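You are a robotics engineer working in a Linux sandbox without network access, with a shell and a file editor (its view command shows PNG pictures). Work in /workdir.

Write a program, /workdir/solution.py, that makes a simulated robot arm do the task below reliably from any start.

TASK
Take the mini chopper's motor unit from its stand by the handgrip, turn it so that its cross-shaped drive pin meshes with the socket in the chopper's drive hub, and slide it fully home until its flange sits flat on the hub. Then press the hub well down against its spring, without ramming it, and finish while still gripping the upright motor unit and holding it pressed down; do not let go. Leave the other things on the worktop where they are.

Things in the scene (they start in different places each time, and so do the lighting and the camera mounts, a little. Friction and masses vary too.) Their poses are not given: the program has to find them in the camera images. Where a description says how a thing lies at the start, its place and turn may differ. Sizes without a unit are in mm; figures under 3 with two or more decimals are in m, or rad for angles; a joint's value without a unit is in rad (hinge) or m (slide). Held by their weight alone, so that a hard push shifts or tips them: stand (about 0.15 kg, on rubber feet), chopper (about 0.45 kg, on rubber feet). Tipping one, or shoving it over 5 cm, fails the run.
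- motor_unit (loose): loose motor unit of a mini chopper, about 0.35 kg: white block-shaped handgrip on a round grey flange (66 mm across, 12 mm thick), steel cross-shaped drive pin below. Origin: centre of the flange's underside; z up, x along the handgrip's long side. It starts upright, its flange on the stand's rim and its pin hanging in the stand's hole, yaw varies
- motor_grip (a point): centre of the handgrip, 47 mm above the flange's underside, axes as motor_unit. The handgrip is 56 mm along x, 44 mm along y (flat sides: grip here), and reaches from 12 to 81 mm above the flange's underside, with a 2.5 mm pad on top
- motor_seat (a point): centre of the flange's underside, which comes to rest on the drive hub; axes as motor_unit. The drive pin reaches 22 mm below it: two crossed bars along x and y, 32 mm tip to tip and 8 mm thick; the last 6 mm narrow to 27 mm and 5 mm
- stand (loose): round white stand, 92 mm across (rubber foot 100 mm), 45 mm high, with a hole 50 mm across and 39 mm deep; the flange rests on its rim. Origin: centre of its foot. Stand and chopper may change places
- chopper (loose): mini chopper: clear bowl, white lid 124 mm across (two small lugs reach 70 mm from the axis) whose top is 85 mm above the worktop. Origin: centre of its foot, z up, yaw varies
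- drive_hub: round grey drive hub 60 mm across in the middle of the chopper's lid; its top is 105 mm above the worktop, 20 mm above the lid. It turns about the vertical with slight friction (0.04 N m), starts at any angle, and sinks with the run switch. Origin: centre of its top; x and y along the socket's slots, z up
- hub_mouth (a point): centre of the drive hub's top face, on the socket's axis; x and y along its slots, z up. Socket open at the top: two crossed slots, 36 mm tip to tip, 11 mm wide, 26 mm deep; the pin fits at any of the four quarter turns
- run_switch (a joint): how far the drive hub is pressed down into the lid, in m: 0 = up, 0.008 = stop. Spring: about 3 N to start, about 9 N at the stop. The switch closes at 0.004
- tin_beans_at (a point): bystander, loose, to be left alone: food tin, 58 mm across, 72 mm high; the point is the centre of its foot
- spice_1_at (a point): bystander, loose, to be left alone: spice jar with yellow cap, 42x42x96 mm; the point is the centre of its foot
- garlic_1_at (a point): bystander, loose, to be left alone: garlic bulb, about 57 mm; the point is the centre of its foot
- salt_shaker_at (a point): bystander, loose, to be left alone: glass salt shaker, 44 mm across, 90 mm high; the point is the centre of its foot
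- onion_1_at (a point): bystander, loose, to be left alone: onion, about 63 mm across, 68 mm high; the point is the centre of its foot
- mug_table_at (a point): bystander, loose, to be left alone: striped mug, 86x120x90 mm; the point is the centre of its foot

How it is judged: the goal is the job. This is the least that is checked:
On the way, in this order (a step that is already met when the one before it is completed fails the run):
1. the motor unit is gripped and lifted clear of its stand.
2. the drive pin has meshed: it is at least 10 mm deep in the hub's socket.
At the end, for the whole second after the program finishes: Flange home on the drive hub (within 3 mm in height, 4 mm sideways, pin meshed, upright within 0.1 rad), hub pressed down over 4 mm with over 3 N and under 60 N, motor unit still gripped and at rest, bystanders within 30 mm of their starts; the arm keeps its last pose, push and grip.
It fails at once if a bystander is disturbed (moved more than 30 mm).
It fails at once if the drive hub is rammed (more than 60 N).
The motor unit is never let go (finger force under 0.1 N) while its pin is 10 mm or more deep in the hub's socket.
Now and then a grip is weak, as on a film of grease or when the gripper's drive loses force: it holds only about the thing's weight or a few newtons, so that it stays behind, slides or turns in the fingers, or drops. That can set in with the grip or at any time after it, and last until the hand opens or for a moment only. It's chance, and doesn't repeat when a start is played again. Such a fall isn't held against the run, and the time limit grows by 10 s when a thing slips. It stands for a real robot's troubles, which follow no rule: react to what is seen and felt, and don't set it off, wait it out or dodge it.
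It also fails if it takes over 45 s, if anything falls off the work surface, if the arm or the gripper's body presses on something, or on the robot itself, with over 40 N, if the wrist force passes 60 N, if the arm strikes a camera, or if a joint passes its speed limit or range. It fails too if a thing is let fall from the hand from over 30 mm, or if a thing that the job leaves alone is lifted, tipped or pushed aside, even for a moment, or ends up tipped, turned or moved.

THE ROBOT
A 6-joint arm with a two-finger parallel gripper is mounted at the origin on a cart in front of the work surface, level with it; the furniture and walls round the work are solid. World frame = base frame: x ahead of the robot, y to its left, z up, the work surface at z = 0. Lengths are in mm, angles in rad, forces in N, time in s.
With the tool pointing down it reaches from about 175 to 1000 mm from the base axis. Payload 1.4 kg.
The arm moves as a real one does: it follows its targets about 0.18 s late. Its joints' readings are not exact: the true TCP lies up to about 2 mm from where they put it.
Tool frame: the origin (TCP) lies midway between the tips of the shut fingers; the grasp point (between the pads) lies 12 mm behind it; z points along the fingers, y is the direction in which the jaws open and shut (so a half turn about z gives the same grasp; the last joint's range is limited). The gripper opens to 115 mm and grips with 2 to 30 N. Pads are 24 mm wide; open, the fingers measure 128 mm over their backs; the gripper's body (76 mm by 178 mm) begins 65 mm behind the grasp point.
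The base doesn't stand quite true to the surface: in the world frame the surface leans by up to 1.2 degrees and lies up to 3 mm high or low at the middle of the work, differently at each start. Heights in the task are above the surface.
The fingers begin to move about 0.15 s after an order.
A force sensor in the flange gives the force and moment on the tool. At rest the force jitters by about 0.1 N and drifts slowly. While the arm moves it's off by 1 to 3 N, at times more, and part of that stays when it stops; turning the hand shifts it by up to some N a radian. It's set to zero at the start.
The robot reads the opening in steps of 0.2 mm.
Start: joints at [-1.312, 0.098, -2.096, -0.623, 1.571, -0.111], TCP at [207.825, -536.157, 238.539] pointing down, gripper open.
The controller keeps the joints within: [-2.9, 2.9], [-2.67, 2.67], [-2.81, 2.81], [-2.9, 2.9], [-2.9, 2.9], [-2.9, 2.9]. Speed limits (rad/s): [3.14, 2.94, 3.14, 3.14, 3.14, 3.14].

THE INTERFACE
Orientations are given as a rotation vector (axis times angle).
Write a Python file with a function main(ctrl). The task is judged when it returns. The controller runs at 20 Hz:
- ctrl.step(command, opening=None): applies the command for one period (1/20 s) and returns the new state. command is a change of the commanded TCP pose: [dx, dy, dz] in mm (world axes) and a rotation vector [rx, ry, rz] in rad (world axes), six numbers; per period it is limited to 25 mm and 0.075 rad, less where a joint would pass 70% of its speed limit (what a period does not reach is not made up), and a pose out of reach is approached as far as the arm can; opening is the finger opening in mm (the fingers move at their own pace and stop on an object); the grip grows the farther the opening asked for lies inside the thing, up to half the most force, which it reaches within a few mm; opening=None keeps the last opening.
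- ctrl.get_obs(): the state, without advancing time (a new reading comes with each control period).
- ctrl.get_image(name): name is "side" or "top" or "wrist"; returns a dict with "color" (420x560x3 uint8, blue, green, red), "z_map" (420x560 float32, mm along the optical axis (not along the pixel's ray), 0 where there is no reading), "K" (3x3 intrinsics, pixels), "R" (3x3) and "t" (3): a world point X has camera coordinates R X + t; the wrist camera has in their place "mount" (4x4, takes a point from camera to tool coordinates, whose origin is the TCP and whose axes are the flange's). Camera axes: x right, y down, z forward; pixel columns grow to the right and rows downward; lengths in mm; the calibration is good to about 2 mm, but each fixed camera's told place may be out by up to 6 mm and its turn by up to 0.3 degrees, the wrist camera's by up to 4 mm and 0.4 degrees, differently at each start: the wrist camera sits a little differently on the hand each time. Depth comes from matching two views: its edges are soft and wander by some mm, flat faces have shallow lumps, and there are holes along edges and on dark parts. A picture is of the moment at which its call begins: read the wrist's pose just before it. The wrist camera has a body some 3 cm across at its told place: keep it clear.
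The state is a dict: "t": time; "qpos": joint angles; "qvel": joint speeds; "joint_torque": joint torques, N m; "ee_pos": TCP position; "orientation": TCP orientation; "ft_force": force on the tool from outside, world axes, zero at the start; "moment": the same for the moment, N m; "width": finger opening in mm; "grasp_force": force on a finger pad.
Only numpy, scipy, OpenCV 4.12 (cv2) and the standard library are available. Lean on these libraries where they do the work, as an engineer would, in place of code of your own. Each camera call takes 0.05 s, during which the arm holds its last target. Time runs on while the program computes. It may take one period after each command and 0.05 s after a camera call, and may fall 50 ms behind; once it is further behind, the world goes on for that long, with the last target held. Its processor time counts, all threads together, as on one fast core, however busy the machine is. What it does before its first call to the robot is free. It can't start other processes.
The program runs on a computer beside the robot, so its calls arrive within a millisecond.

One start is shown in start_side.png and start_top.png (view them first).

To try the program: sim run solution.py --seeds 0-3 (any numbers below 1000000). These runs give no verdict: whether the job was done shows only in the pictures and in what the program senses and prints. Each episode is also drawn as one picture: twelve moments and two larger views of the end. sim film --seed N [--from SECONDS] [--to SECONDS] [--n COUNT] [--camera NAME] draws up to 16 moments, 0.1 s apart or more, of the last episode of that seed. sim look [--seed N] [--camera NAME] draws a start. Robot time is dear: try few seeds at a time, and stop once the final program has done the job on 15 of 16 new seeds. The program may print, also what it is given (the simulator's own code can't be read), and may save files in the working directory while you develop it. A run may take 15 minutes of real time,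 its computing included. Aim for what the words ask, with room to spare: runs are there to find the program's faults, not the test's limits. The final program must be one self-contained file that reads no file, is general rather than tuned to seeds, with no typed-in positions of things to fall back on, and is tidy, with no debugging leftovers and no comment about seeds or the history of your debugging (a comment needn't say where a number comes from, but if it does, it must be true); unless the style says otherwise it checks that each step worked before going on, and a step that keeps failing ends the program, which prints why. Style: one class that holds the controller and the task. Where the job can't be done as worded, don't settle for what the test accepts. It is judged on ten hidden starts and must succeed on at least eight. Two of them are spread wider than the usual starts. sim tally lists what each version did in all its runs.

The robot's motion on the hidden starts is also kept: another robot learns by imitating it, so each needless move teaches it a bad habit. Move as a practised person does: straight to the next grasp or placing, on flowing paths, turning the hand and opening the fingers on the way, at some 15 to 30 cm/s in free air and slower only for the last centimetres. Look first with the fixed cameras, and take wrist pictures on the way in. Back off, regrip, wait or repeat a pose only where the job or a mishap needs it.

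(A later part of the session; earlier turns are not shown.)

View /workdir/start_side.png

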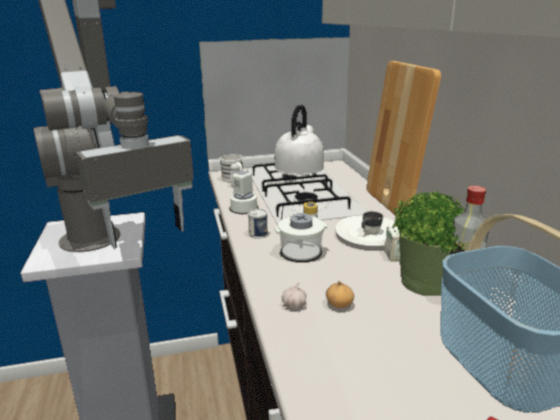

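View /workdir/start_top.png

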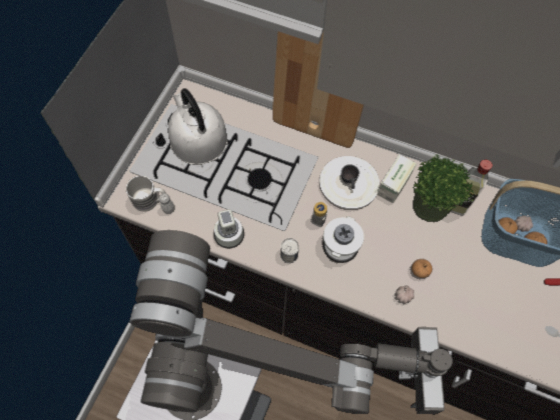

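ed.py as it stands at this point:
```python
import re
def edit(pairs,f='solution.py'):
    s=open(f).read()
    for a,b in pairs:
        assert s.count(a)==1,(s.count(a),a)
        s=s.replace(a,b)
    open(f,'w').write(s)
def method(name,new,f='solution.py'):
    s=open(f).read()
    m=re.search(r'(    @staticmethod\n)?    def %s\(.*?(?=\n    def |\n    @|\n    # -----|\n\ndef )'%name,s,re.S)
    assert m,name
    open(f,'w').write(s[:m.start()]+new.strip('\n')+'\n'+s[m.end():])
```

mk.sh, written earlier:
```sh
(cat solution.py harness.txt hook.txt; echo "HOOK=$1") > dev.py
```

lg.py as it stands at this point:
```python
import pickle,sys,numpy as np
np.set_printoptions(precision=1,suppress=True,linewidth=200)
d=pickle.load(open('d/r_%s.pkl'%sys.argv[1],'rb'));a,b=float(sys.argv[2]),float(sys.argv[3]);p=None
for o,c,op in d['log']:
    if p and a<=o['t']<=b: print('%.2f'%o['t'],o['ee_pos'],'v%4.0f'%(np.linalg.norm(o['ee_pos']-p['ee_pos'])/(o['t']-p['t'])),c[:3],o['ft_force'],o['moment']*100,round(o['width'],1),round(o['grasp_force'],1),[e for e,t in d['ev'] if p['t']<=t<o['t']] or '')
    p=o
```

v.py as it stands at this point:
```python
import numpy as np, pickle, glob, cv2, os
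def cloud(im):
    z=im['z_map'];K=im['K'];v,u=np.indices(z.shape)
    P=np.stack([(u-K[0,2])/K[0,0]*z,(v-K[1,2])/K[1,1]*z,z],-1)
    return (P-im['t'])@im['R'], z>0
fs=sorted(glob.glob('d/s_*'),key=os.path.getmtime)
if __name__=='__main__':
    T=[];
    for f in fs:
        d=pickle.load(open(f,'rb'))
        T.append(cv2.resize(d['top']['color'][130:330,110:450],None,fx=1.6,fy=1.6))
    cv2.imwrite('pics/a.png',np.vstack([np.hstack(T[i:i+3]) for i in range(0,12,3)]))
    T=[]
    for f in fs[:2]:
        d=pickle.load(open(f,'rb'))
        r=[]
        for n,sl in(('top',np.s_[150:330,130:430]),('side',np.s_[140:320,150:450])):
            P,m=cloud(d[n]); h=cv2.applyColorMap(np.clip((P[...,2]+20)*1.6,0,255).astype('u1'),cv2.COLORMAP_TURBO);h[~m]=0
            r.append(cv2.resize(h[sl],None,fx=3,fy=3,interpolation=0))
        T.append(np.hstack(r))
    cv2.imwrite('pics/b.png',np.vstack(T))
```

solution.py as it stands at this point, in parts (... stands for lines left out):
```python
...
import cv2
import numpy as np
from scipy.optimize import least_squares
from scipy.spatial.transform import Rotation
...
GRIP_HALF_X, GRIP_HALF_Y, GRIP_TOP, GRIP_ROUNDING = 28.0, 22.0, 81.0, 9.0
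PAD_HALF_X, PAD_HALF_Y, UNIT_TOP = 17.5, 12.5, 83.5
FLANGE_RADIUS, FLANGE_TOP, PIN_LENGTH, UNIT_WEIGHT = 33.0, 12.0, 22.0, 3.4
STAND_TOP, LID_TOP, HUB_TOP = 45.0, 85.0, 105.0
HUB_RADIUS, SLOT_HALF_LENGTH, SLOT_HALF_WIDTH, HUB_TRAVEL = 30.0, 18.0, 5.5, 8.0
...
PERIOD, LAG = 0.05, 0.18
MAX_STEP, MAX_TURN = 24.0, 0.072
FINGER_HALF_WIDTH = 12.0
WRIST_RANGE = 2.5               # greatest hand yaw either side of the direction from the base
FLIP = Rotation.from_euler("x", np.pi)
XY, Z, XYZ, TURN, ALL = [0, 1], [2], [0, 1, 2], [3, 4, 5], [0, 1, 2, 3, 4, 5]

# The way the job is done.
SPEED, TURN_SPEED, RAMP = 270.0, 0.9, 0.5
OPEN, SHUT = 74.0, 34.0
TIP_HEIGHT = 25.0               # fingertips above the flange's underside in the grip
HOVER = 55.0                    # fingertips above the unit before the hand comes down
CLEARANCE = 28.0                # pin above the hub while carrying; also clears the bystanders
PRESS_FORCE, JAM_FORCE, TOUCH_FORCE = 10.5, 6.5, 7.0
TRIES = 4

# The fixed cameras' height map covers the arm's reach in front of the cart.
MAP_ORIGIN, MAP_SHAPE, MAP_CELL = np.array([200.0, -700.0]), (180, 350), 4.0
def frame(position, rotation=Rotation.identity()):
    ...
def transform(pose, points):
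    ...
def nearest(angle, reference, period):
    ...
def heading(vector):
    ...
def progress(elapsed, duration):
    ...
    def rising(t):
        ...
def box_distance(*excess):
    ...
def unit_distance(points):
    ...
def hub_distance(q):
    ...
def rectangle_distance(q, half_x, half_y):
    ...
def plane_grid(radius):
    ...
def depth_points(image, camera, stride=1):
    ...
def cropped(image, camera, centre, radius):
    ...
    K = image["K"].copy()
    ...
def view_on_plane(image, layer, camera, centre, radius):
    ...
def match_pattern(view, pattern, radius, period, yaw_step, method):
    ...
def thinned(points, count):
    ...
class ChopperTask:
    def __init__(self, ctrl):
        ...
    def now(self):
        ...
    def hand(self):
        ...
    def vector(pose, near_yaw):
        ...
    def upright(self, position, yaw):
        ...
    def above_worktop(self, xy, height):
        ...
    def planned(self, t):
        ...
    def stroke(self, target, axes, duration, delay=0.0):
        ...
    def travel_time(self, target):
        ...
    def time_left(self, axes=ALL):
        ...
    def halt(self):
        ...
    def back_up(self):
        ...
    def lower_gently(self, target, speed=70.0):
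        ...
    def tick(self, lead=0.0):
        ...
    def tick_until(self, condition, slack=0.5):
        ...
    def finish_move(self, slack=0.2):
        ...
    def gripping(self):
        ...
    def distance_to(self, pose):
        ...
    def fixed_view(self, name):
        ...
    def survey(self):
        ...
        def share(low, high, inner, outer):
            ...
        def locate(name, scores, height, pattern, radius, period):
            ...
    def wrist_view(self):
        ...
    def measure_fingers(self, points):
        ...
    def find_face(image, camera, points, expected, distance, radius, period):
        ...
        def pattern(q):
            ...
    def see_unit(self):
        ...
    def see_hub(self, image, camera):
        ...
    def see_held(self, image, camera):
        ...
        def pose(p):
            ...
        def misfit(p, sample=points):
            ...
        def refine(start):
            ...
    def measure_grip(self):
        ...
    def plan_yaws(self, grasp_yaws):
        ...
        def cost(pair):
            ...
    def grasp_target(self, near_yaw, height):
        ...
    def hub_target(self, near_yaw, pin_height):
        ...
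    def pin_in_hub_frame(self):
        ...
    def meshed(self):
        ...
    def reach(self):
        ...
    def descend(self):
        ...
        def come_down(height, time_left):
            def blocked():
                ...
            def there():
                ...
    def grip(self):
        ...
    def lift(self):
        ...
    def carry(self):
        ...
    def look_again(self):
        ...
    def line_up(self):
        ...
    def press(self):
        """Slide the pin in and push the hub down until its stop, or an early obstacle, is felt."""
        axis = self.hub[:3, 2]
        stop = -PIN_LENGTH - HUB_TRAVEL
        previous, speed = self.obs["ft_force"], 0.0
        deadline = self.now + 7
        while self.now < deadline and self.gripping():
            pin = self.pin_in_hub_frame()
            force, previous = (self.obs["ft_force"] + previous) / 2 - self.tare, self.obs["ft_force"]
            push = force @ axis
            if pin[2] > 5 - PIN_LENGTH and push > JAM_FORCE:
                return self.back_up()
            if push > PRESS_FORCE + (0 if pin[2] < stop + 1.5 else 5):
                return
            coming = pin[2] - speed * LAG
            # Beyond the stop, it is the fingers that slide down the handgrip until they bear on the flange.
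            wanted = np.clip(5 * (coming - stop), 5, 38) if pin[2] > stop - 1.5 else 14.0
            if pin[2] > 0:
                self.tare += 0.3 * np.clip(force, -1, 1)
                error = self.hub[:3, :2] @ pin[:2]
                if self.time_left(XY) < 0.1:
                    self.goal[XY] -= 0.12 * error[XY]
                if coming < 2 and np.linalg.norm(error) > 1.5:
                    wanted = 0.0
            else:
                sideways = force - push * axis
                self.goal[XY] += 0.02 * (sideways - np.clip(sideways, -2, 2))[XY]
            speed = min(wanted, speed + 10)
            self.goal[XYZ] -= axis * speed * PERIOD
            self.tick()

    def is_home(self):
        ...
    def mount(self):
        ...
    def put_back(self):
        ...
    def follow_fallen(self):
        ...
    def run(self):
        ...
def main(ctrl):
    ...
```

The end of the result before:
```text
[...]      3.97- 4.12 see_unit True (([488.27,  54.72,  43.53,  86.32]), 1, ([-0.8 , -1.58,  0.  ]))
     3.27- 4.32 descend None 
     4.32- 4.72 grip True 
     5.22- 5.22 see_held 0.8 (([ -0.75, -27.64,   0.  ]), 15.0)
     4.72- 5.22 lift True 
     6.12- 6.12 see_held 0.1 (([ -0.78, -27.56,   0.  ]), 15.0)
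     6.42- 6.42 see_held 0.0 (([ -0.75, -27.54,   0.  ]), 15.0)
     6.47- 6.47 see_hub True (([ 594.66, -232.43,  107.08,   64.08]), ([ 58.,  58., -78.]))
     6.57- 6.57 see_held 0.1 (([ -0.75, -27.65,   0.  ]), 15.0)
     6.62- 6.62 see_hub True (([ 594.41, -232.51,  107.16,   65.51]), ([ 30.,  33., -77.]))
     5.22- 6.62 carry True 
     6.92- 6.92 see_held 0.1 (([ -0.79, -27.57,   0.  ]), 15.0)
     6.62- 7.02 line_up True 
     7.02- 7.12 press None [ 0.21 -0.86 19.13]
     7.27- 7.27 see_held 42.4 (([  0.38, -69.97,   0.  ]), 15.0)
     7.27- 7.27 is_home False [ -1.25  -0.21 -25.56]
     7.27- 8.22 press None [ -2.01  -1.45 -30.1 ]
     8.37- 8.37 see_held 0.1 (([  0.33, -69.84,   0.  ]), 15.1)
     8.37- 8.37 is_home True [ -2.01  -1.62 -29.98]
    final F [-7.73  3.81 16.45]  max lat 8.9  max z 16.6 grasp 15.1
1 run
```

```bash
cd /workdir; 
sh mk.sh "weak('press',0.7,99,44.6)"; sim run dev.py --seeds 15 | grep -v drawn | (head -4; tail -8)
sh mk.sh "None
_lu=ChopperTask.line_up;_st=[]
def _bad(self):
    if not _st: _st.append(1); self.hub=self.hub@frame([4.5,4,0]); self.stroke(self.hub_target(self.goal[3],CLEARANCE),XY,.3)
    return _lu(self)
ChopperTask.line_up=_bad"; sim run dev.py --seeds 16 | grep -v -e drawn -e see_unit
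sh mk.sh "weak('lift',0.42,0.4,47)"; sim run dev.py --seeds 17 | grep -v -e drawn -e see_h
sh mk.sh "weak('line_up',0.1,0.4,52)"; sim run dev.py --seeds 18 | grep -v drawn | grep -v see_hub
```

```text
seed 15: ran (13.71 s, 0.66 s of it while the program computed)
  peaks (forces smoothed over 0.04 s; joint_speed as a share of its limit): {'wrist_N': 34.13, 'joint_speed': 0.31}
  printed:
    done: the unit is home and the hub is held down
seed 16: ran (14.87 s, 0.62 s of it while the program computed)
  peaks (forces smoothed over 0.04 s; joint_speed as a share of its limit): {'wrist_N': 27.11, 'joint_speed': 0.3}
  printed:
    the pin did not go in: looking again
    done: the unit is home and the hub is held down
    key 238990
     0.00- 0.60 survey None (([494.  ,  49.5 ,  45.54,  70.  ]), ([ 545.  , -255.5 ,  108.18,   85.  ]))
     0.60- 3.20 reach None 
     3.20- 4.25 descend None 
     4.25- 4.65 grip True 
     5.15- 5.15 see_held 0.4 (([  0.35, -26.81,   0.  ]), 15.0)
     4.65- 5.15 lift True 
     6.10- 6.10 see_held 0.1 (([  0.4 , -26.87,   0.  ]), 15.0)
     6.40- 6.40 see_held 0.0 (([  0.4 , -26.89,   0.  ]), 15.0)
     6.45- 6.45 see_hub True (([ 545.38, -250.49,  110.43,   -1.18]), ([ 69.,  20., -77.]))
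     6.55- 6.55 see_held 0.0 (([  0.43, -26.87,   0.  ]), 15.0)
     6.60- 6.60 see_hub True (([ 545.04, -250.32,  110.69,   -1.78]), ([ 34.,  10., -76.]))
     5.15- 6.60 carry True 
     6.90- 6.90 see_held 0.0 (([  0.4 , -26.88,   0.  ]), 15.0)
     6.60- 7.00 line_up True 
     7.00- 7.75 press None [ 1.63 -1.04 -9.  ]
     7.90- 7.90 see_held 2.5 (([  0.68, -24.4 ,   0.  ]), 15.0)
     7.90- 7.90 is_home False [ 1.31 -1.08 -7.72]
     9.15- 9.15 see_held 0.1 (([  0.71, -24.34,   0.  ]), 15.0)
     9.25- 9.25 see_hub True (([ 545.07, -250.44,  110.75,   -0.93]), ([ 59.,  -5., -75.]))
     7.90- 9.25 look_again True 
     9.95- 9.95 see_held 0.0 (([  0.75, -24.33,   0.  ]), 15.0)
     9.25-10.05 line_up True 
    10.05-12.25 press None [  1.09  -1.45 -33.28]
    12.40-12.40 see_held 3.7 (([  0.49, -20.67,   0.  ]), 15.1)
    12.40-12.40 is_home True [  1.8   -1.62 -29.79]
    final F [-11.93   5.69  27.53]  max lat 13.7  max z 27.7 grasp 15.1
1 run
seed 17: ran (14.7 s, 0.4 s of it while the program computed)
  peaks (forces smoothed over 0.04 s; joint_speed as a share of its limit): {'wrist_N': 11.39, 'joint_speed': 0.23}
  printed:
    the unit fell from the hand: looking for it
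    done: the unit is home and the hub is held down
    key 221227
     0.00- 0.45 survey None (([495.  ,  58.5 ,  44.92, 175.01]), ([ 472.5 , -277.5 ,   98.98,   55.  ]))
     0.45- 3.10 reach None 
     3.10- 3.25 see_unit True (([500.83,  58.85,  48.7 ,  -4.98]), 32, ([3.42, 0.18, 0.  ]))
     3.80- 3.95 see_unit True (([500.97,  58.53,  48.76,  -5.24]), 1, ([3.42, 0.18, 0.  ]))
     3.10- 4.10 descend None 
     4.10- 4.50 grip True 
     4.50- 5.00 lift True 
     5.00- 5.60 carry False 
     5.60- 6.80 follow_fallen None 
     6.80- 6.95 see_unit True (([494.66,  49.53,  48.5 ,  -5.43]), 7, ([3.42, 0.18, 0.  ]))
     7.50- 7.65 see_unit True (([494.64,  49.53,  48.73, 174.45]), 1, ([3.42, 0.18, 0.  ]))
     6.80- 7.80 descend None 
     7.80- 8.20 grip True 
     8.20- 8.70 lift True 
     8.70-10.20 carry True 
    10.20-10.65 line_up True 
    10.65-12.20 press None [ -0.64  -1.62 -29.66]
    12.35-12.35 is_home True [ -0.6   -2.13 -29.74]
    final F [-3.21  1.59 14.98]  max lat 3.9  max z 15.4 grasp 14.9
1 run
seed 18: ran (13.45 s, 0.4 s of it while the program computed)
  peaks (forces smoothed over 0.04 s; joint_speed as a share of its limit): {'wrist_N': 13.59, 'joint_speed': 0.24}
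  printed:
    the unit fell from the hand: looking for it
    done: the unit is home and the hub is held down
    key 229295
     0.00- 0.50 survey None (([ 481.5 , -348.  ,   45.77,   70.01]), ([494.  , 157.  , 111.02,  65.01]))
     0.50- 3.20 reach None 
     3.20- 3.35 see_unit True (([ 481.27, -353.33,   47.35,   68.73]), 32, ([-1.08, -1.14,  0.  ]))
     3.90- 4.05 see_unit True (([ 481.32, -353.73,   47.18,   67.92]), 1, ([-1.08, -1.14,  0.  ]))
     3.20- 4.20 descend None 
     4.20- 4.60 grip True 
     5.10- 5.10 see_held 0.1 (([ -0.04, -27.  ,   0.  ]), 15.0)
     4.60- 5.10 lift True 
     6.30- 6.30 see_held 0.0 (([  0., -27.,   0.]), 15.0)
     6.75- 6.75 see_held 0.1 (([ -0.02, -27.07,   0.  ]), 15.0)
     7.10- 7.10 see_held 0.1 (([ -0.07, -27.02,   0.  ]), 15.0)
     7.25- 7.25 see_held 0.0 (([ -0.04, -26.97,   0.  ]), 15.0)
     5.10- 7.30 carry True 
     7.60- 7.60 see_held 0.0 (([ -0.01, -27.  ,   0.  ]), 15.0)
     7.30- 7.70 line_up True 
     7.70- 7.70 press None [ 0.26 -2.11 24.58]
     7.75- 8.75 follow_fallen None 
     8.75- 8.90 see_unit True (([491.08, 152.07, 106.31,  62.88]), 3, ([-1.08, -1.14,  0.  ]))
     9.50- 9.65 see_unit True (([491.23, 151.74, 106.24,  63.38]), 0, ([-1.08, -1.14,  0.  ]))
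     8.75- 9.80 descend None 
     9.80-10.20 grip True 
    10.20-10.95 press None [ -0.3   -0.86 -30.56]
    11.10-11.10 see_held 0.3 (([ -0.32, -26.78,   0.  ]), 15.0)
    11.10-11.10 is_home True [ -0.41  -1.17 -30.5 ]
    final F [-3.92 -1.06 12.62]  max lat 4.3  max z 12.9 grasp 15.0
1 run
```

```bash
cd /workdir; python3 lg.py 238990 9.6 12.7 | cut -c1-130; k=$(ls -t d/r_* | sed -n 4p | tr -dc 0-9); python3 -c "
import pickle;print('\n'.join(pickle.load(open('d/r_$k.pkl','rb'))['lines'][-7:]))"; python3 lg.py $k 7.5 12 | cut -c1-130 | awk 'NR%2'
```

```text
9.60 [ 549.9 -197.3  185.9] v  72 [-0.9 -8.   0. ] [-1.6  1.3 -2.7] [9.6 8.8 4. ] 43.9 15.0 
9.65 [ 549.7 -202.5  186.3] v 104 [-0.9 -8.1  0. ] [-1.5  1.  -3.4] [8.5 9.1 3.8] 43.9 15.0 
9.70 [ 549.2 -208.9  186.5] v 129 [-0.8 -7.5 -0.1] [-2.8  1.1 -2.9] [6.5 7.7 3.5] 43.9 15.0 
9.75 [ 548.6 -216.2  186.4] v 145 [-0.7 -6.3 -0.5] [-1.6  0.3 -3.4] [4.4 7.3 2.4] 43.9 15.0 
9.80 [ 547.9 -223.6  186.2] v 150 [-0.5 -4.6 -1.2] [-1.3  0.3 -3.3] [1.9 8.5 3.1] 43.9 15.0 
9.85 [ 547.2 -230.7  185.8] v 142 [-0.3 -2.9 -2.1] [-0.8 -0.7 -3. ] [-1.5  8.5  1.2] 43.9 15.0 
9.90 [ 546.4 -236.8  184.9] v 123 [-0.1 -1.6 -4.4] [-1.1 -0.6 -2.5] [-1.9 10.4  2. ] 43.9 15.0 
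10.00 [ 545.4 -245.   181.5] v  90 [ 0.  -0.1 -4.9] [-1.9  0.1 -3.3] [-3.8  9.5  2. ] 43.9 15.0 ['see_held']
10.05 [ 545.1 -247.   179. ] v  64 [ 0.  -0.  -2.8] [-1.5 -0.4 -3.8] [ 1.6 11.9  4.1] 43.9 15.0 
10.10 [ 545.1 -248.2  176.6] v  54 [ 0.  -0.  -2.6] [-1.3  0.1 -3. ] [0.3 9.8 2. ] 43.9 15.0 ['press']
10.15 [ 545.3 -248.8  173.9] v  56 [ 0.  -0.  -2.2] [-1.2  0.3 -2.9] [0.  7.3 1.6] 43.9 15.0 
10.20 [ 545.2 -249.   171. ] v  59 [-0.1 -0.  -2. ] [-1.9  0.2 -3.2] [1.6 7.6 2.2] 43.9 15.0 
10.25 [ 545.  -248.9  168.1] v  58 [-0. -0. -2.] [-1.8 -0.3 -3.8] [ 1.5 10.4  2.6] 43.9 15.0 
10.30 [ 544.8 -248.8  165.5] v  52 [-0.  -0.1 -1.9] [-1.8 -0.4 -2.8] [0.8 9.1 2.6] 43.9 15.0 
10.35 [ 544.7 -248.9  163.2] v  44 [ 0.  -0.1 -1.9] [-1.8  0.5 -3. ] [ 2.1 10.8  2.2] 43.9 15.0 
10.40 [ 544.7 -249.   161.3] v  39 [ 0.  -0.1 -1.9] [-1.9  0.2 -3.6] [1.3 9.2 1.3] 43.9 15.0 
10.45 [ 544.8 -249.1  159.5] v  36 [ 0.  -0.1 -1.9] [-1.7  0.6 -2.4] [3.8 8.4 0.8] 43.9 15.0 
10.50 [ 544.9 -249.3  157.8] v  35 [ 0.  -0.  -1.9] [-1.9  0.  -2.4] [2.2 8.1 3.6] 43.9 15.0 
10.55 [ 545.  -249.5  156. ] v  36 [-0.  -0.  -1.9] [-1.9 -0.  -2.8] [3.3 9.2 3.9] 43.9 15.0 
10.60 [ 545.  -249.6  154.2] v  37 [ 0.  -0.  -1.9] [-1.7 -0.2 -2.5] [ 1.2 10.2  3.2] 43.9 15.0 
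10.65 [ 545.  -249.7  152.2] v  39 [ 0.  -0.  -1.9] [-0.8 -0.1 -2.7] [2.5 7.1 3.7] 43.9 15.0 
10.70 [ 544.9 -249.7  150.2] v  39 [ 0.  -0.  -1.9] [-1.4 -0.1 -2.9] [ 3.4 10.2  3.1] 43.9 15.0 
10.75 [ 544.9 -249.7  148.3] v  39 [ 0.  -0.  -1.9] [-1.6  0.3 -2.9] [2.1 8.8 4.2] 43.9 15.0 
10.80 [ 544.9 -249.8  146.3] v  39 [ 0.  -0.  -1.9] [-2.   0.4 -2.6] [ 2.9 10.3  3.6] 43.9 15.0 
10.85 [ 544.9 -249.8  144.4] v  38 [ 0.  -0.  -1.9] [-1.9  0.6 -2.3] [ 4.1 10.8  1.5] 43.9 15.0 
10.90 [ 544.9 -249.8  142.5] v  38 [ 0.  -0.  -1.9] [-2.1  0.5 -1.9] [ 2.6 10.1  3.9] 43.9 15.0 
10.95 [ 544.9 -249.9  140.6] v  38 [ 0.  -0.  -1.9] [-2.3  0.9 -2. ] [ 3.2 10.2  3.6] 43.9 15.0 
11.00 [ 544.9 -249.9  138.7] v  38 [ 0.  -0.  -1.7] [-1.6  0.2 -3.1] [3.5 8.7 3. ] 43.9 15.0 
11.05 [ 544.9 -249.9  136.8] v  38 [ 0.  -0.  -1.4] [-1.8 -0.3 -3.2] [2.1 8.8 3.6] 43.9 15.0 
11.10 [ 545.  -250.   135.1] v  34 [ 0.  -0.  -1.2] [-2.3 -0.3 -0.3] [ 7.9 31.8  1.5] 43.9 15.0 
11.15 [ 545.2 -250.1  133.7] v  28 [ 0. -0. -1.] [-2.7  0.8  1.1] [10.2 36.7  0.8] 43.9 15.0 
11.20 [ 545.3 -250.2  132.5] v  25 [ 0.  -0.  -0.8] [-2.4  1.3  1.7] [11.4 42.8  2.2] 43.9 15.0 
11.25 [ 545.5 -250.3  131.4] v  22 [ 0.  -0.  -0.6] [-3.1  1.   2.8] [12.5 48.6  0.8] 43.9 15.0 
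11.30 [ 545.5 -250.3  130.4] v  19 [ 0.  -0.  -0.5] [-2.8  0.8  2.9] [15.3 54.1 -0.3] 43.9 15.0 
11.35 [ 545.5 -250.3  129.6] v  17 [ 0.  -0.  -0.4] [-3.   1.2  3.3] [15.9 52.1  2.1] 43.9 15.0 
11.40 [ 545.5 -250.3  128.9] v  13 [ 0.  -0.  -0.3] [-2.6  1.3  3.9] [14.7 52.3  0.5] 43.9 15.0 
11.45 [ 545.5 -250.3  128.4] v  11 [ 0.  -0.  -0.2] [-2.6  0.9  3.8] [11.8 51.   0.6] 43.9 15.0 
11.50 [ 545.5 -250.3  127.9] v   9 [ 0.  -0.  -0.2] [-3.2  0.8  4.6] [14.9 53.7  1.4] 43.9 15.0 
11.55 [ 545.5 -250.3  127.5] v   8 [ 0.  -0.  -0.2] [-2.6  0.9  5.4] [11.2 50.6  1.3] 43.9 15.0 
11.60 [ 545.7 -250.4  127.3] v   5 [ 0.  -0.  -0.2] [-3.5  0.8  6.7] [14.  63.1  0.3] 43.9 15.0 
11.65 [ 545.7 -250.5  127.1] v   4 [ 0.  -0.  -0.2] [-4.2  0.8  6.6] [11.2 70.1  0.9] 43.9 15.0 
11.70 [ 545.7 -250.5  126.9] v   4 [ 0.  -0.  -0.2] [-3.9  0.5  6.8] [10.6 70.6  1.1] 43.9 15.0 
11.75 [ 545.7 -250.5  126.7] v   5 [-0.  -0.  -0.2] [-4.   0.7  7. ] [ 9.5 70.9  2.2] 43.9 15.0 
11.80 [ 545.7 -250.6  126.4] v   5 [-0.  -0.  -0.2] [-3.7  0.6  6.9] [ 7.3 69.4  1. ] 43.9 15.0 
11.85 [ 545.7 -250.6  126.2] v   5 [ 0.  -0.  -0.2] [-3.9  0.5  6.9] [ 7.7 70.5  0.6] 43.9 15.0 
11.90 [ 545.7 -250.6  126. ] v   5 [ 0.  -0.  -0.2] [-3.5  0.8  7.1] [ 8.7 69.2  1. ] 43.9 15.0 
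11.95 [ 545.7 -250.6  125.7] v   5 [ 0.  -0.  -0.2] [-3.9  0.8  7. ] [ 6.1 69.6  1.3] 43.9 15.0 
12.00 [ 545.7 -250.7  125.5] v   5 [ 0.  -0.  -0.2] [-4.2  0.8  7. ] [ 4.  71.8  1.4] 43.9 15.0 
12.05 [ 545.7 -250.7  125.2] v   5 [-0.  -0.  -0.7] [-4.5  0.6  7.3] [ 5.5 73.4  1.9] 43.9 15.0 
12.10 [ 545.7 -250.7  124.9] v   6 [-0.  -0.  -0.7] [-4.3  0.7  7.4] [ 6.3 74.3  0.8] 43.9 15.0 
12.15 [ 545.7 -250.7  124.6] v   7 [-0.  -0.  -0.7] [-4.5  0.5  6.8] [ 5.8 74.8  1.2] 43.9 15.0 
12.20 [ 545.7 -250.7  124.1] v  10 [-0.  -0.  -0.7] [-4.5  0.5  7.2] [ 4.9 75.7  1.3] 43.9 15.0 
12.25 [ 545.9 -250.9  123.8] v   8 [-0.  -0.  -0.7] [-5.   2.  12.9] [26.2 93.6  2.4] 43.9 15.0 
12.30 [ 546.4 -251.1  123.8] v  10 [0. 0. 0.] [-5.8  2.7 15.1] [ 47.9 119.1   0.7] 43.9 15.0 
12.35 [ 546.5 -251.3  123.6] v   5 [0. 0. 0.] [-11.3   4.6  22.2] [ 85.  218.3  -1.6] 43.9 15.1 
12.45 [ 546.7 -251.4  123.6] v   2 [0. 0. 0.] [-12.8   5.6  23.9] [ 99.3 254.   -4.1] 43.9 15.1 ['see_held', 'is_home']
12.50 [ 546.7 -251.4  123.6] v   1 [0. 0. 0.] [-13.1   5.8  24.1] [101.5 262.   -3.1] 43.9 15.1 
12.55 [ 546.7 -251.4  123.6] v   0 [0. 0. 0.] [-13.1   5.9  24.2] [105.7 267.6  -4.1] 43.9 15.1 
12.60 [ 546.7 -251.5  123.6] v   0 [0. 0. 0.] [-13.4   5.7  24.5] [106.4 269.4  -4.2] 43.9 15.1 
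12.65 [ 546.7 -251.5  123.6] v   1 [0. 0. 0.] [-13.5   5.6  24. ] [100.7 261.7  -2.1] 43.9 15.1 
12.70 [ 546.7 -251.5  123.6] v   0 [0. 0. 0.] [-13.1   5.6  23.9] [103.1 265.7  -3.1] 43.9 15.1 
 5.53- 7.33 carry True 
 7.63- 7.63 see_held 0.1 (([  0.27, -31.46,   0.  ]), 15.0)
 7.33- 7.73 line_up True 
 7.73-11.03 press None [ -0.11  -1.12 -51.43]
11.18-11.18 see_held 21.7 (([ 0.85, -9.77,  0.  ]), 12.8)
11.18-11.18 is_home True [ -0.19  -1.7  -29.75]
final F [-16.09   8.24  31.77]  max lat 18.5  max z 31.9 grasp 14.4
7.53 [ 532.  -235.   182.7] v 122 [ 0.  -0.3 -2. ] [ 1.1 -2.7 -1.5] [-1.6  3.2  6.1] 43.9 15.0 
7.68 [ 533.  -243.3  179.6] v  49 [ 0.   0.1 -4.9] [ 0.9 -2.8 -2.2] [2.6 4.9 7. ] 43.9 15.0 ['see_held']
7.78 [ 533.4 -244.6  175.2] v  48 [-0.   0.  -2.6] [ 1.3 -3.3 -1.8] [3.2 4.6 6.5] 43.9 15.0 ['press']
7.88 [ 533.4 -244.8  169.3] v  62 [-0.1 -0.  -2. ] [ 2.1 -3.5 -2.3] [4.6 5.2 7.8] 43.9 15.0 
7.98 [ 533.  -244.8  163.7] v  53 [ 0.   0.  -1.9] [ 1.  -2.6 -2.9] [4.9 6.6 8.9] 43.9 15.0 
8.08 [ 533.  -245.1  159.5] v  39 [ 0.   0.  -1.9] [ 1.1 -2.5 -2. ] [4.5 5.2 7.9] 43.9 15.0 
8.18 [ 533.2 -245.4  156. ] v  35 [ 0.   0.1 -1.9] [ 1.5 -2.9 -1.5] [3.7 7.2 7.1] 43.9 15.0 
8.28 [ 533.3 -245.5  152.4] v  37 [ 0.   0.  -1.9] [ 1.1 -3.  -2. ] [4.  7.  8.1] 43.9 15.0 
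8.38 [ 533.2 -245.4  148.5] v  39 [ 0.   0.  -1.9] [ 0.9 -3.1 -2.5] [5.4 6.6 7.1] 43.9 15.0 
8.48 [ 533.1 -245.4  144.6] v  39 [ 0.   0.  -1.9] [ 1.7 -3.4 -1.9] [4.7 8.  7.6] 43.9 15.0 
8.58 [ 533.1 -245.4  140.8] v  38 [ 0.   0.  -1.9] [ 0.8 -2.8 -2.2] [3.1 4.8 5.8] 43.9 15.0 
8.68 [ 533.4 -245.6  137.3] v  33 [ 0.   0.  -1.9] [ 0.7 -2.9  0.4] [12.2  9.9  6.2] 44.3 0.3 
8.78 [ 533.8 -245.7  134.1] v  33 [ 0.   0.  -1.4] [-0.4 -1.   3.9] [56.9 38.1  9.7] 44.5 1.5 
8.88 [ 533.6 -245.6  130.7] v  35 [ 0.  0. -1.] [ 0.2 -1.2  3.4] [40.3 26.   8.2] 44.7 1.0 
8.98 [ 533.2 -245.5  127.5] v  31 [ 0.   0.  -0.5] [ 1.3 -3.   0.5] [5.9 5.4 8.9] 44.7 0.0 
9.08 [ 533.  -245.3  125.3] v  18 [ 0.   0.  -0.2] [ 1.6 -2.9  0.3] [6.  6.3 7.3] 44.7 0.0 
9.18 [ 533.1 -245.2  124.4] v   7 [ 0.   0.  -0.2] [ 1.7 -3.1  0.6] [4.  5.5 7.4] 44.7 0.0 
9.28 [ 533.3 -245.1  124. ] v   4 [ 0.   0.  -0.2] [ 1.7 -3.1  0.7] [4.8 6.9 8.8] 44.7 0.0 
9.38 [ 533.4 -245.   123.6] v   5 [ 0.   0.  -0.2] [ 1.2 -2.9  0.3] [5.1 3.8 7.8] 44.7 0.0 
9.48 [ 533.3 -245.   123. ] v   6 [ 0.   0.  -0.2] [ 1.2 -3.1  0.7] [5.8 6.  6.9] 44.7 0.0 
9.58 [ 533.3 -244.9  122.3] v   6 [ 0.   0.  -0.7] [ 1.1 -3.2  0.7] [5.1 5.1 7.3] 44.7 0.0 
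9.68 [ 533.4 -244.9  121.4] v  10 [ 0.   0.  -0.7] [ 0.9 -3.   0.1] [4.3 5.4 8.3] 44.7 0.0 
9.78 [ 533.3 -244.8  120.1] v  14 [ 0.   0.  -0.7] [ 1.4 -3.3  0.2] [5.3 4.6 5.9] 44.7 0.0 
9.88 [ 533.3 -244.8  118.6] v  15 [ 0.   0.  -0.7] [ 1.5 -3.2  0.6] [6.5 4.4 8.8] 44.7 0.0 
9.98 [ 533.3 -244.7  117.2] v  14 [ 0.   0.  -0.7] [ 1.9 -2.6  0.8] [5.1 5.6 6.9] 44.7 0.0 
10.08 [ 533.3 -244.7  115.8] v  14 [ 0.   0.  -0.7] [ 1.4 -2.7  1.3] [3.9 5.2 6.3] 44.7 0.0 
10.18 [ 533.3 -244.7  114.4] v  14 [ 0.   0.  -0.7] [ 1.4 -3.   0.7] [3.3 5.8 5.4] 44.7 0.0 
10.28 [ 533.3 -244.7  113.1] v  14 [ 0.   0.  -0.7] [ 1.1 -2.8  0.9] [4.7 5.8 7.9] 44.7 0.0 
10.38 [ 533.3 -244.6  111.7] v  14 [ 0.   0.  -0.7] [ 0.9 -2.9  0.7] [4.1 5.3 7.5] 44.7 0.0 
10.48 [ 533.3 -244.6  110.3] v  14 [ 0.   0.  -0.7] [ 1.3 -3.   1.1] [ 5.7 10.   7.5] 44.7 0.4 
10.58 [ 533.4 -244.6  109. ] v  13 [ 0.   0.  -0.7] [ 0.8 -2.5  2.1] [13.2 20.9  9.3] 44.7 0.6 
10.68 [ 533.4 -244.6  107.6] v  13 [ 0.   0.  -0.7] [ 0.1 -2.4  2.5] [19.6 30.4  9.2] 44.7 1.1 
10.78 [ 533.4 -244.6  106.3] v  14 [ 0.   0.  -0.7] [-0.7 -1.8  3.8] [23.4 43.2  8.7] 44.7 1.6 
10.88 [ 533.4 -244.6  104.9] v  14 [ 0.   0.  -0.7] [-1.  -2.   4.8] [30.5 52.9  8.2] 44.7 2.0 
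10.98 [ 533.5 -244.5  103.5] v  14 [-0.   0.  -0.7] [-1.8 -1.2  5.2] [35.8 64.4  8.8] 44.7 2.5 
11.08 [ 534.1 -244.8  103.2] v   8 [0. 0. 0.] [-10.4   3.4  23.1] [154.4 244.2  10.3] 44.7 11.2 
11.23 [ 534.6 -245.   103.2] v   3 [0. 0. 0.] [-14.    4.8  29.2] [199.3 322.6  13.5] 44.7 14.0 ['see_held', 'is_home']
11.33 [ 534.7 -245.   103.2] v   1 [0. 0. 0.] [-14.5   5.   29.2] [204.7 334.4  17. ] 44.7 14.2 
11.43 [ 534.7 -245.1  103.2] v   0 [0. 0. 0.] [-14.5   5.1  29.4] [205.4 337.7  16. ] 44.7 14.4 
11.53 [ 534.7 -245.1  103.2] v   0 [0. 0. 0.] [-15.    5.2  29.3] [207.1 339.   16.9] 44.7 14.4 
11.63 [ 534.7 -245.1  103.2] v   0 [0. 0. 0.] [-15.1   5.3  29.7] [207.8 337.8  17.1] 44.7 14.4 
11.73 [ 534.8 -245.1  103.2] v   0 [0. 0. 0.] [-14.6   5.   29.6] [207.5 340.2  15.6] 44.7 14.4 
11.83 [ 534.8 -245.1  103.2] v   0 [0. 0. 0.] [-14.7   5.1  29.7] [208.3 339.1  16. ] 44.7 14.4 
11.93 [ 534.8 -245.1  103.2] v   0 [0. 0. 0.] [-14.7   5.1  29.5] [207.6 339.3  13.9] 44.7 14.4
```

```bash
cd /workdir; cat > e4.py <<'E'
from ed import *
edit([('''else 5):
                return
''','''else 5):
                self.goal[XYZ] += axis * max(speed - CREEP, 0.0) * LAG
                return
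'''),
('np.clip(5 * (coming - stop), 5, 38) if pin[2] > stop - 1.5 else 14.0','np.clip(5 * (coming - stop), CREEP, SLIDE_IN) if pin[2] > stop - 1.5 else 2.5 * CREEP'),
('SPEED, TURN_SPEED, RAMP = 270.0, 0.9, 0.5\n','SPEED, TURN_SPEED, RAMP = 270.0, 0.9, 0.5\nSLIDE_IN, CREEP = 38.0, 5.0     # speeds into the socket and onto the hub\'s stop\n'),
])
E
python3 e4.py
cat > t1.py <<'E'
import pickle,glob,time,numpy as np,copy,cProfile,pstats
import solution as S
np.set_printoptions(precision=0,suppress=True,linewidth=200)
class C:
    def __init__(s,d,o):s.d=d;s.o=o
    def get_obs(s):return s.o
    def get_image(s,n):return s.d[n]
def run(d,o):
    t=S.ChopperTask(C(d,o))
    try:t.survey()
    except RuntimeError as e:return str(e)
    return np.r_[t.vector(t.unit,0)[:4],t.vector(t.hub,0)[:4]]*[1,1,1,57.3,1,1,1,57.3]
for f in sorted(glob.glob('d/s_*')):
    d=pickle.load(open(f,'rb'));t=time.thread_time();a=run(d,d['obs']);t=time.thread_time()-t;out=[]
    for n in('top','side'):
        e=copy.deepcopy(d);im=e[n]
        for p in(a[:3],a[4:7]):
            q=im['K']@(im['R']@np.r_[p[:2],90]+im['t']);u,v=(q[:2]/q[2]).astype(int);im['z_map'][v-32:v+32,u-32:u+32]=0;im['color'][v-32:v+32,u-32:u+32]=60
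        b=run(e,d['obs']);out.append(b if isinstance(b,str) else b-a)
    print(a,round(t,2),*out)
cProfile.run("run(d,d['obs'])",'/tmp/p');pstats.Stats('/tmp/p').sort_stats('tottime').print_stats(8)
E
python3 t1.py | cut -c1-200
cat > sp.py <<'E'
import pickle,sys,numpy as np,cv2
I=np.full((200*len(sys.argv[1:]),1500,3),255,'u1')
for j,k in enumerate(sys.argv[1:]):
    d=pickle.load(open('d/r_%s.pkl'%k,'rb'));L=d['log'];T=np.array([o['t'] for o,_,_ in L]);P=np.array([o['ee_pos'] for o,_,_ in L]);Q=np.array([o['qpos'] for o,_,_ in L])
    v=np.linalg.norm(np.diff(P,axis=0),axis=1)/np.diff(T);yaw=Q[:,0]-Q[:,5];y0=200*j+190
    for h in(0,100,200,300):cv2.line(I,(0,y0-h*55//100),(1500,y0-h*55//100),(220,220,220))
    for val,c in((v,(0,0,0)),(P[1:,2],(255,0,0)),(yaw[1:]*57.3+170,(0,150,0))):cv2.polylines(I,[np.c_[T[1:]*130,y0-val*.55].astype('i4')],False,c)
    for e,t in d['ev']:
        if not e.startswith('see'):cv2.putText(I,e,(int(t*130),y0-172),0,.4,(0,0,255))
cv2.imwrite('pics/a.png',I)
E
sh mk.sh None; sim run dev.py --seeds 20-27 > o.txt; grep -v -e see_ -e drawn -e reach -e descend -e ' grip ' -e line_up -e survey -e 'lift True' -e 'carry True' -e printed o.txt; python3 sp.py $(grep key o.txt | awk '{print $2}')
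```

View /workdir/pics/a.png

```text
[ 484.  104.   49.   75.  480. -340.  109.   80.] 1.13 [ 10.  -6.  -0. -75.   2.   2.   0. -80.] [-2. -2. -0.  0. -2.  2. -0.  0.]
[ 604. -382.   43.   95.  489.   45.  106.   65.] 0.31 [  6.  -8.  -0. -95.   9. -15.   0. -65.] [-4.  2.  0.  0.  0.  0. -0.  0.]
[ 496.   81.   51.   50.  520. -253.  105.   75.] 0.37 [ -6.   1.   0. -50.  -6.   3.   0. -75.] [ 0.  0.  0. -0.  2.  2.  0. -0.]
[ 476.  112.   54.    0.  536. -374.  106.   50.] 0.37 [  2.   2.  -0.  -0.   2.   4.   0. -50.] [ 0. -2. -0. -0.  2.  0. -0. -0.]
[ 491.   69.   49.   45.  614. -174.  104.   15.] 0.35 [ -9.   5.   0. -45.   0.   4.   0. -15.] [ 2.  0. -0.  0.  0.  0. -0.  0.]
[ 502.   91.   49.    5.  542. -263.  103.   45.] 0.3 [ -4.   3.  -0.  -5.  -8.  -3.  -0. -45.] [ 2.  0. -0.  0.  2.  0. -0.  0.]
[ 468. -328.   47.  115.  490.  182.  107.   30.] 0.36 [  10.    6.    0. -115.    0.    0.   -0.  -30.] [ 0. -2.  0. -0.  0.  2.  0.  0.]
[ 502.   76.   50.  155.  604. -274.  105.   55.] 0.3 [  -4.    6.    0. -155.   -2.    8.    0.  -55.] [-2.  0. -0. -0.  2.  0. -0.  0.]
[ 504.   40.   46.  110.  505. -329.  107.   60.] 0.41 [ -10.   -2.    0. -110.  -11.    7.    0.  -60.] [ 2.  0. -0.  0.  2.  2. -0. -0.]
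[ 540. -230.   38.   35.  492.   68.   98.   35.] 0.3 [  6.   4.   0. -35.   2.   2.   0. -35.] [ 0.  0. -0.  0. -2.  0. -0.  0.]
[ 484.  114.   42.    0.  484. -252.  103.   75.] 0.37 [  6.  -4.   0.  -0.   6.  10.   0. -75.] [-2.  0. -0.  0. -2.  0. -0. -0.]
[ 497.   86.   54.  175.  494. -186.  113.   45.] 0.36 [   5.    4.    0. -175.    4.    8.    0.  -45.] [ 0.  0. -0. -0.  0.  0. -0.  0.]
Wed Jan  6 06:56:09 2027    /tmp/p

         3190 function calls in 0.300 seconds

   Ordered by: internal time
   List reduced from 153 to 8 due to restriction <8>

   ncalls  tottime  percall  cumtime  percall filename:lineno(function)
       54    0.150    0.003    0.150    0.003 {matchTemplate}
        5    0.067    0.013    0.067    0.013 {filter2D}
        2    0.018    0.009    0.065    0.032 /workdir/solution.py:257(fixed_view)
        2    0.014    0.007    0.038    0.019 /workdir/solution.py:110(depth_points)
        6    0.011    0.002    0.011    0.002 {built-in method numpy._core._multiarray_umath.c_einsum}
      204    0.008    0.000    0.008    0.000 {method 'reduce' of 'numpy.ufunc' objects}
        4    0.006    0.002    0.017    0.004 /workdir/solution.py:52(transform)


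seed 20: ran (12.22 s, 0.77 s of it while the program computed)
  peaks (forces smoothed over 0.04 s; joint_speed as a share of its limit): {'wrist_N': 15.49, 'joint_speed': 0.25}
    done: the unit is home and the hub is held down
    key 236870
     8.17- 9.72 press None [  1.29   0.05 -29.56]
     9.87- 9.87 is_home True [  1.68  -0.07 -29.61]
    final F [-6.13 -0.82 17.3 ]  max lat 6.3  max z 17.7 grasp 15.0
seed 21: ran (12.94 s, 0.84 s of it while the program computed)
  peaks (forces smoothed over 0.04 s; joint_speed as a share of its limit): {'wrist_N': 16.26, 'joint_speed': 0.25}
    done: the unit is home and the hub is held down
    key 262300
     8.84-10.44 press None [ -0.68  -1.17 -29.93]
    10.59-10.59 is_home True [ -0.78  -1.44 -30.04]
    final F [-7.3   2.42 18.45]  max lat 8.0  max z 18.7 grasp 15.0
seed 22: ran (11.26 s, 0.81 s of it while the program computed)
  peaks (forces smoothed over 0.04 s; joint_speed as a share of its limit): {'wrist_N': 14.18, 'joint_speed': 0.22}
    done: the unit is home and the hub is held down
    key 254823
     7.06- 8.76 press None [  1.21  -0.31 -30.29]
     8.91- 8.91 is_home True [  1.57  -0.44 -30.37]
    final F [-5.46  0.21 16.44]  max lat 5.8  max z 16.7 grasp 15.0
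seed 23: ran (11.67 s, 0.62 s of it while the program computed)
  peaks (forces smoothed over 0.04 s; joint_speed as a share of its limit): {'wrist_N': 12.04, 'joint_speed': 0.22}
    done: the unit is home and the hub is held down
    key 256456
     7.62- 9.17 press None [ -0.48  -1.71 -29.43]
     9.32- 9.32 is_home True [ -0.46  -2.01 -29.54]
    final F [-3.97  1.36 14.43]  max lat 4.6  max z 14.6 grasp 15.0
seed 24: ran (12.11 s, 0.66 s of it while the program computed)
  peaks (forces smoothed over 0.04 s; joint_speed as a share of its limit): {'wrist_N': 13.62, 'joint_speed': 0.25}
    done: the unit is home and the hub is held down
    key 229875
     7.91- 9.61 press None [  1.06   0.26 -30.47]
     9.76- 9.76 is_home True [  1.48   0.3  -30.52]
    final F [-5.68 -0.55 15.5 ]  max lat 6.0  max z 15.9 grasp 15.0
seed 25: ran (11.53 s, 0.58 s of it while the program computed)
  peaks (forces smoothed over 0.04 s; joint_speed as a share of its limit): {'wrist_N': 16.78, 'joint_speed': 0.23}
    done: the unit is home and the hub is held down
    key 241167
     7.43- 9.03 press None [  0.49  -1.28 -29.73]
     9.18- 9.18 is_home True [  0.61  -1.4  -29.63]
    final F [-7.58  5.2  16.7 ]  max lat 9.4  max z 17.0 grasp 15.0
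seed 26: ran (11.56 s, 0.36 s of it while the program computed)
  peaks (forces smoothed over 0.04 s; joint_speed as a share of its limit): {'wrist_N': 12.31, 'joint_speed': 0.22}
    done: the unit is home and the hub is held down
    key 247377
     7.46- 9.06 press None [  0.28  -1.7  -29.82]
     9.21- 9.21 is_home True [  0.47  -2.08 -29.83]
    final F [-3.05  2.07 14.52]  max lat 4.1  max z 14.7 grasp 15.0
seed 27: ran (10.62 s, 0.38 s of it while the program computed)
  peaks (forces smoothed over 0.04 s; joint_speed as a share of its limit): {'wrist_N': 15.15, 'joint_speed': 0.23}
    done: the unit is home and the hub is held down
    key 258345
     6.53- 8.12 press None [  0.44  -1.88 -29.71]
     8.28- 8.28 is_home True [  0.6   -2.12 -29.79]
    final F [-7.32  0.68 17.15]  max lat 7.6  max z 17.4 grasp 15.0
8 run
```

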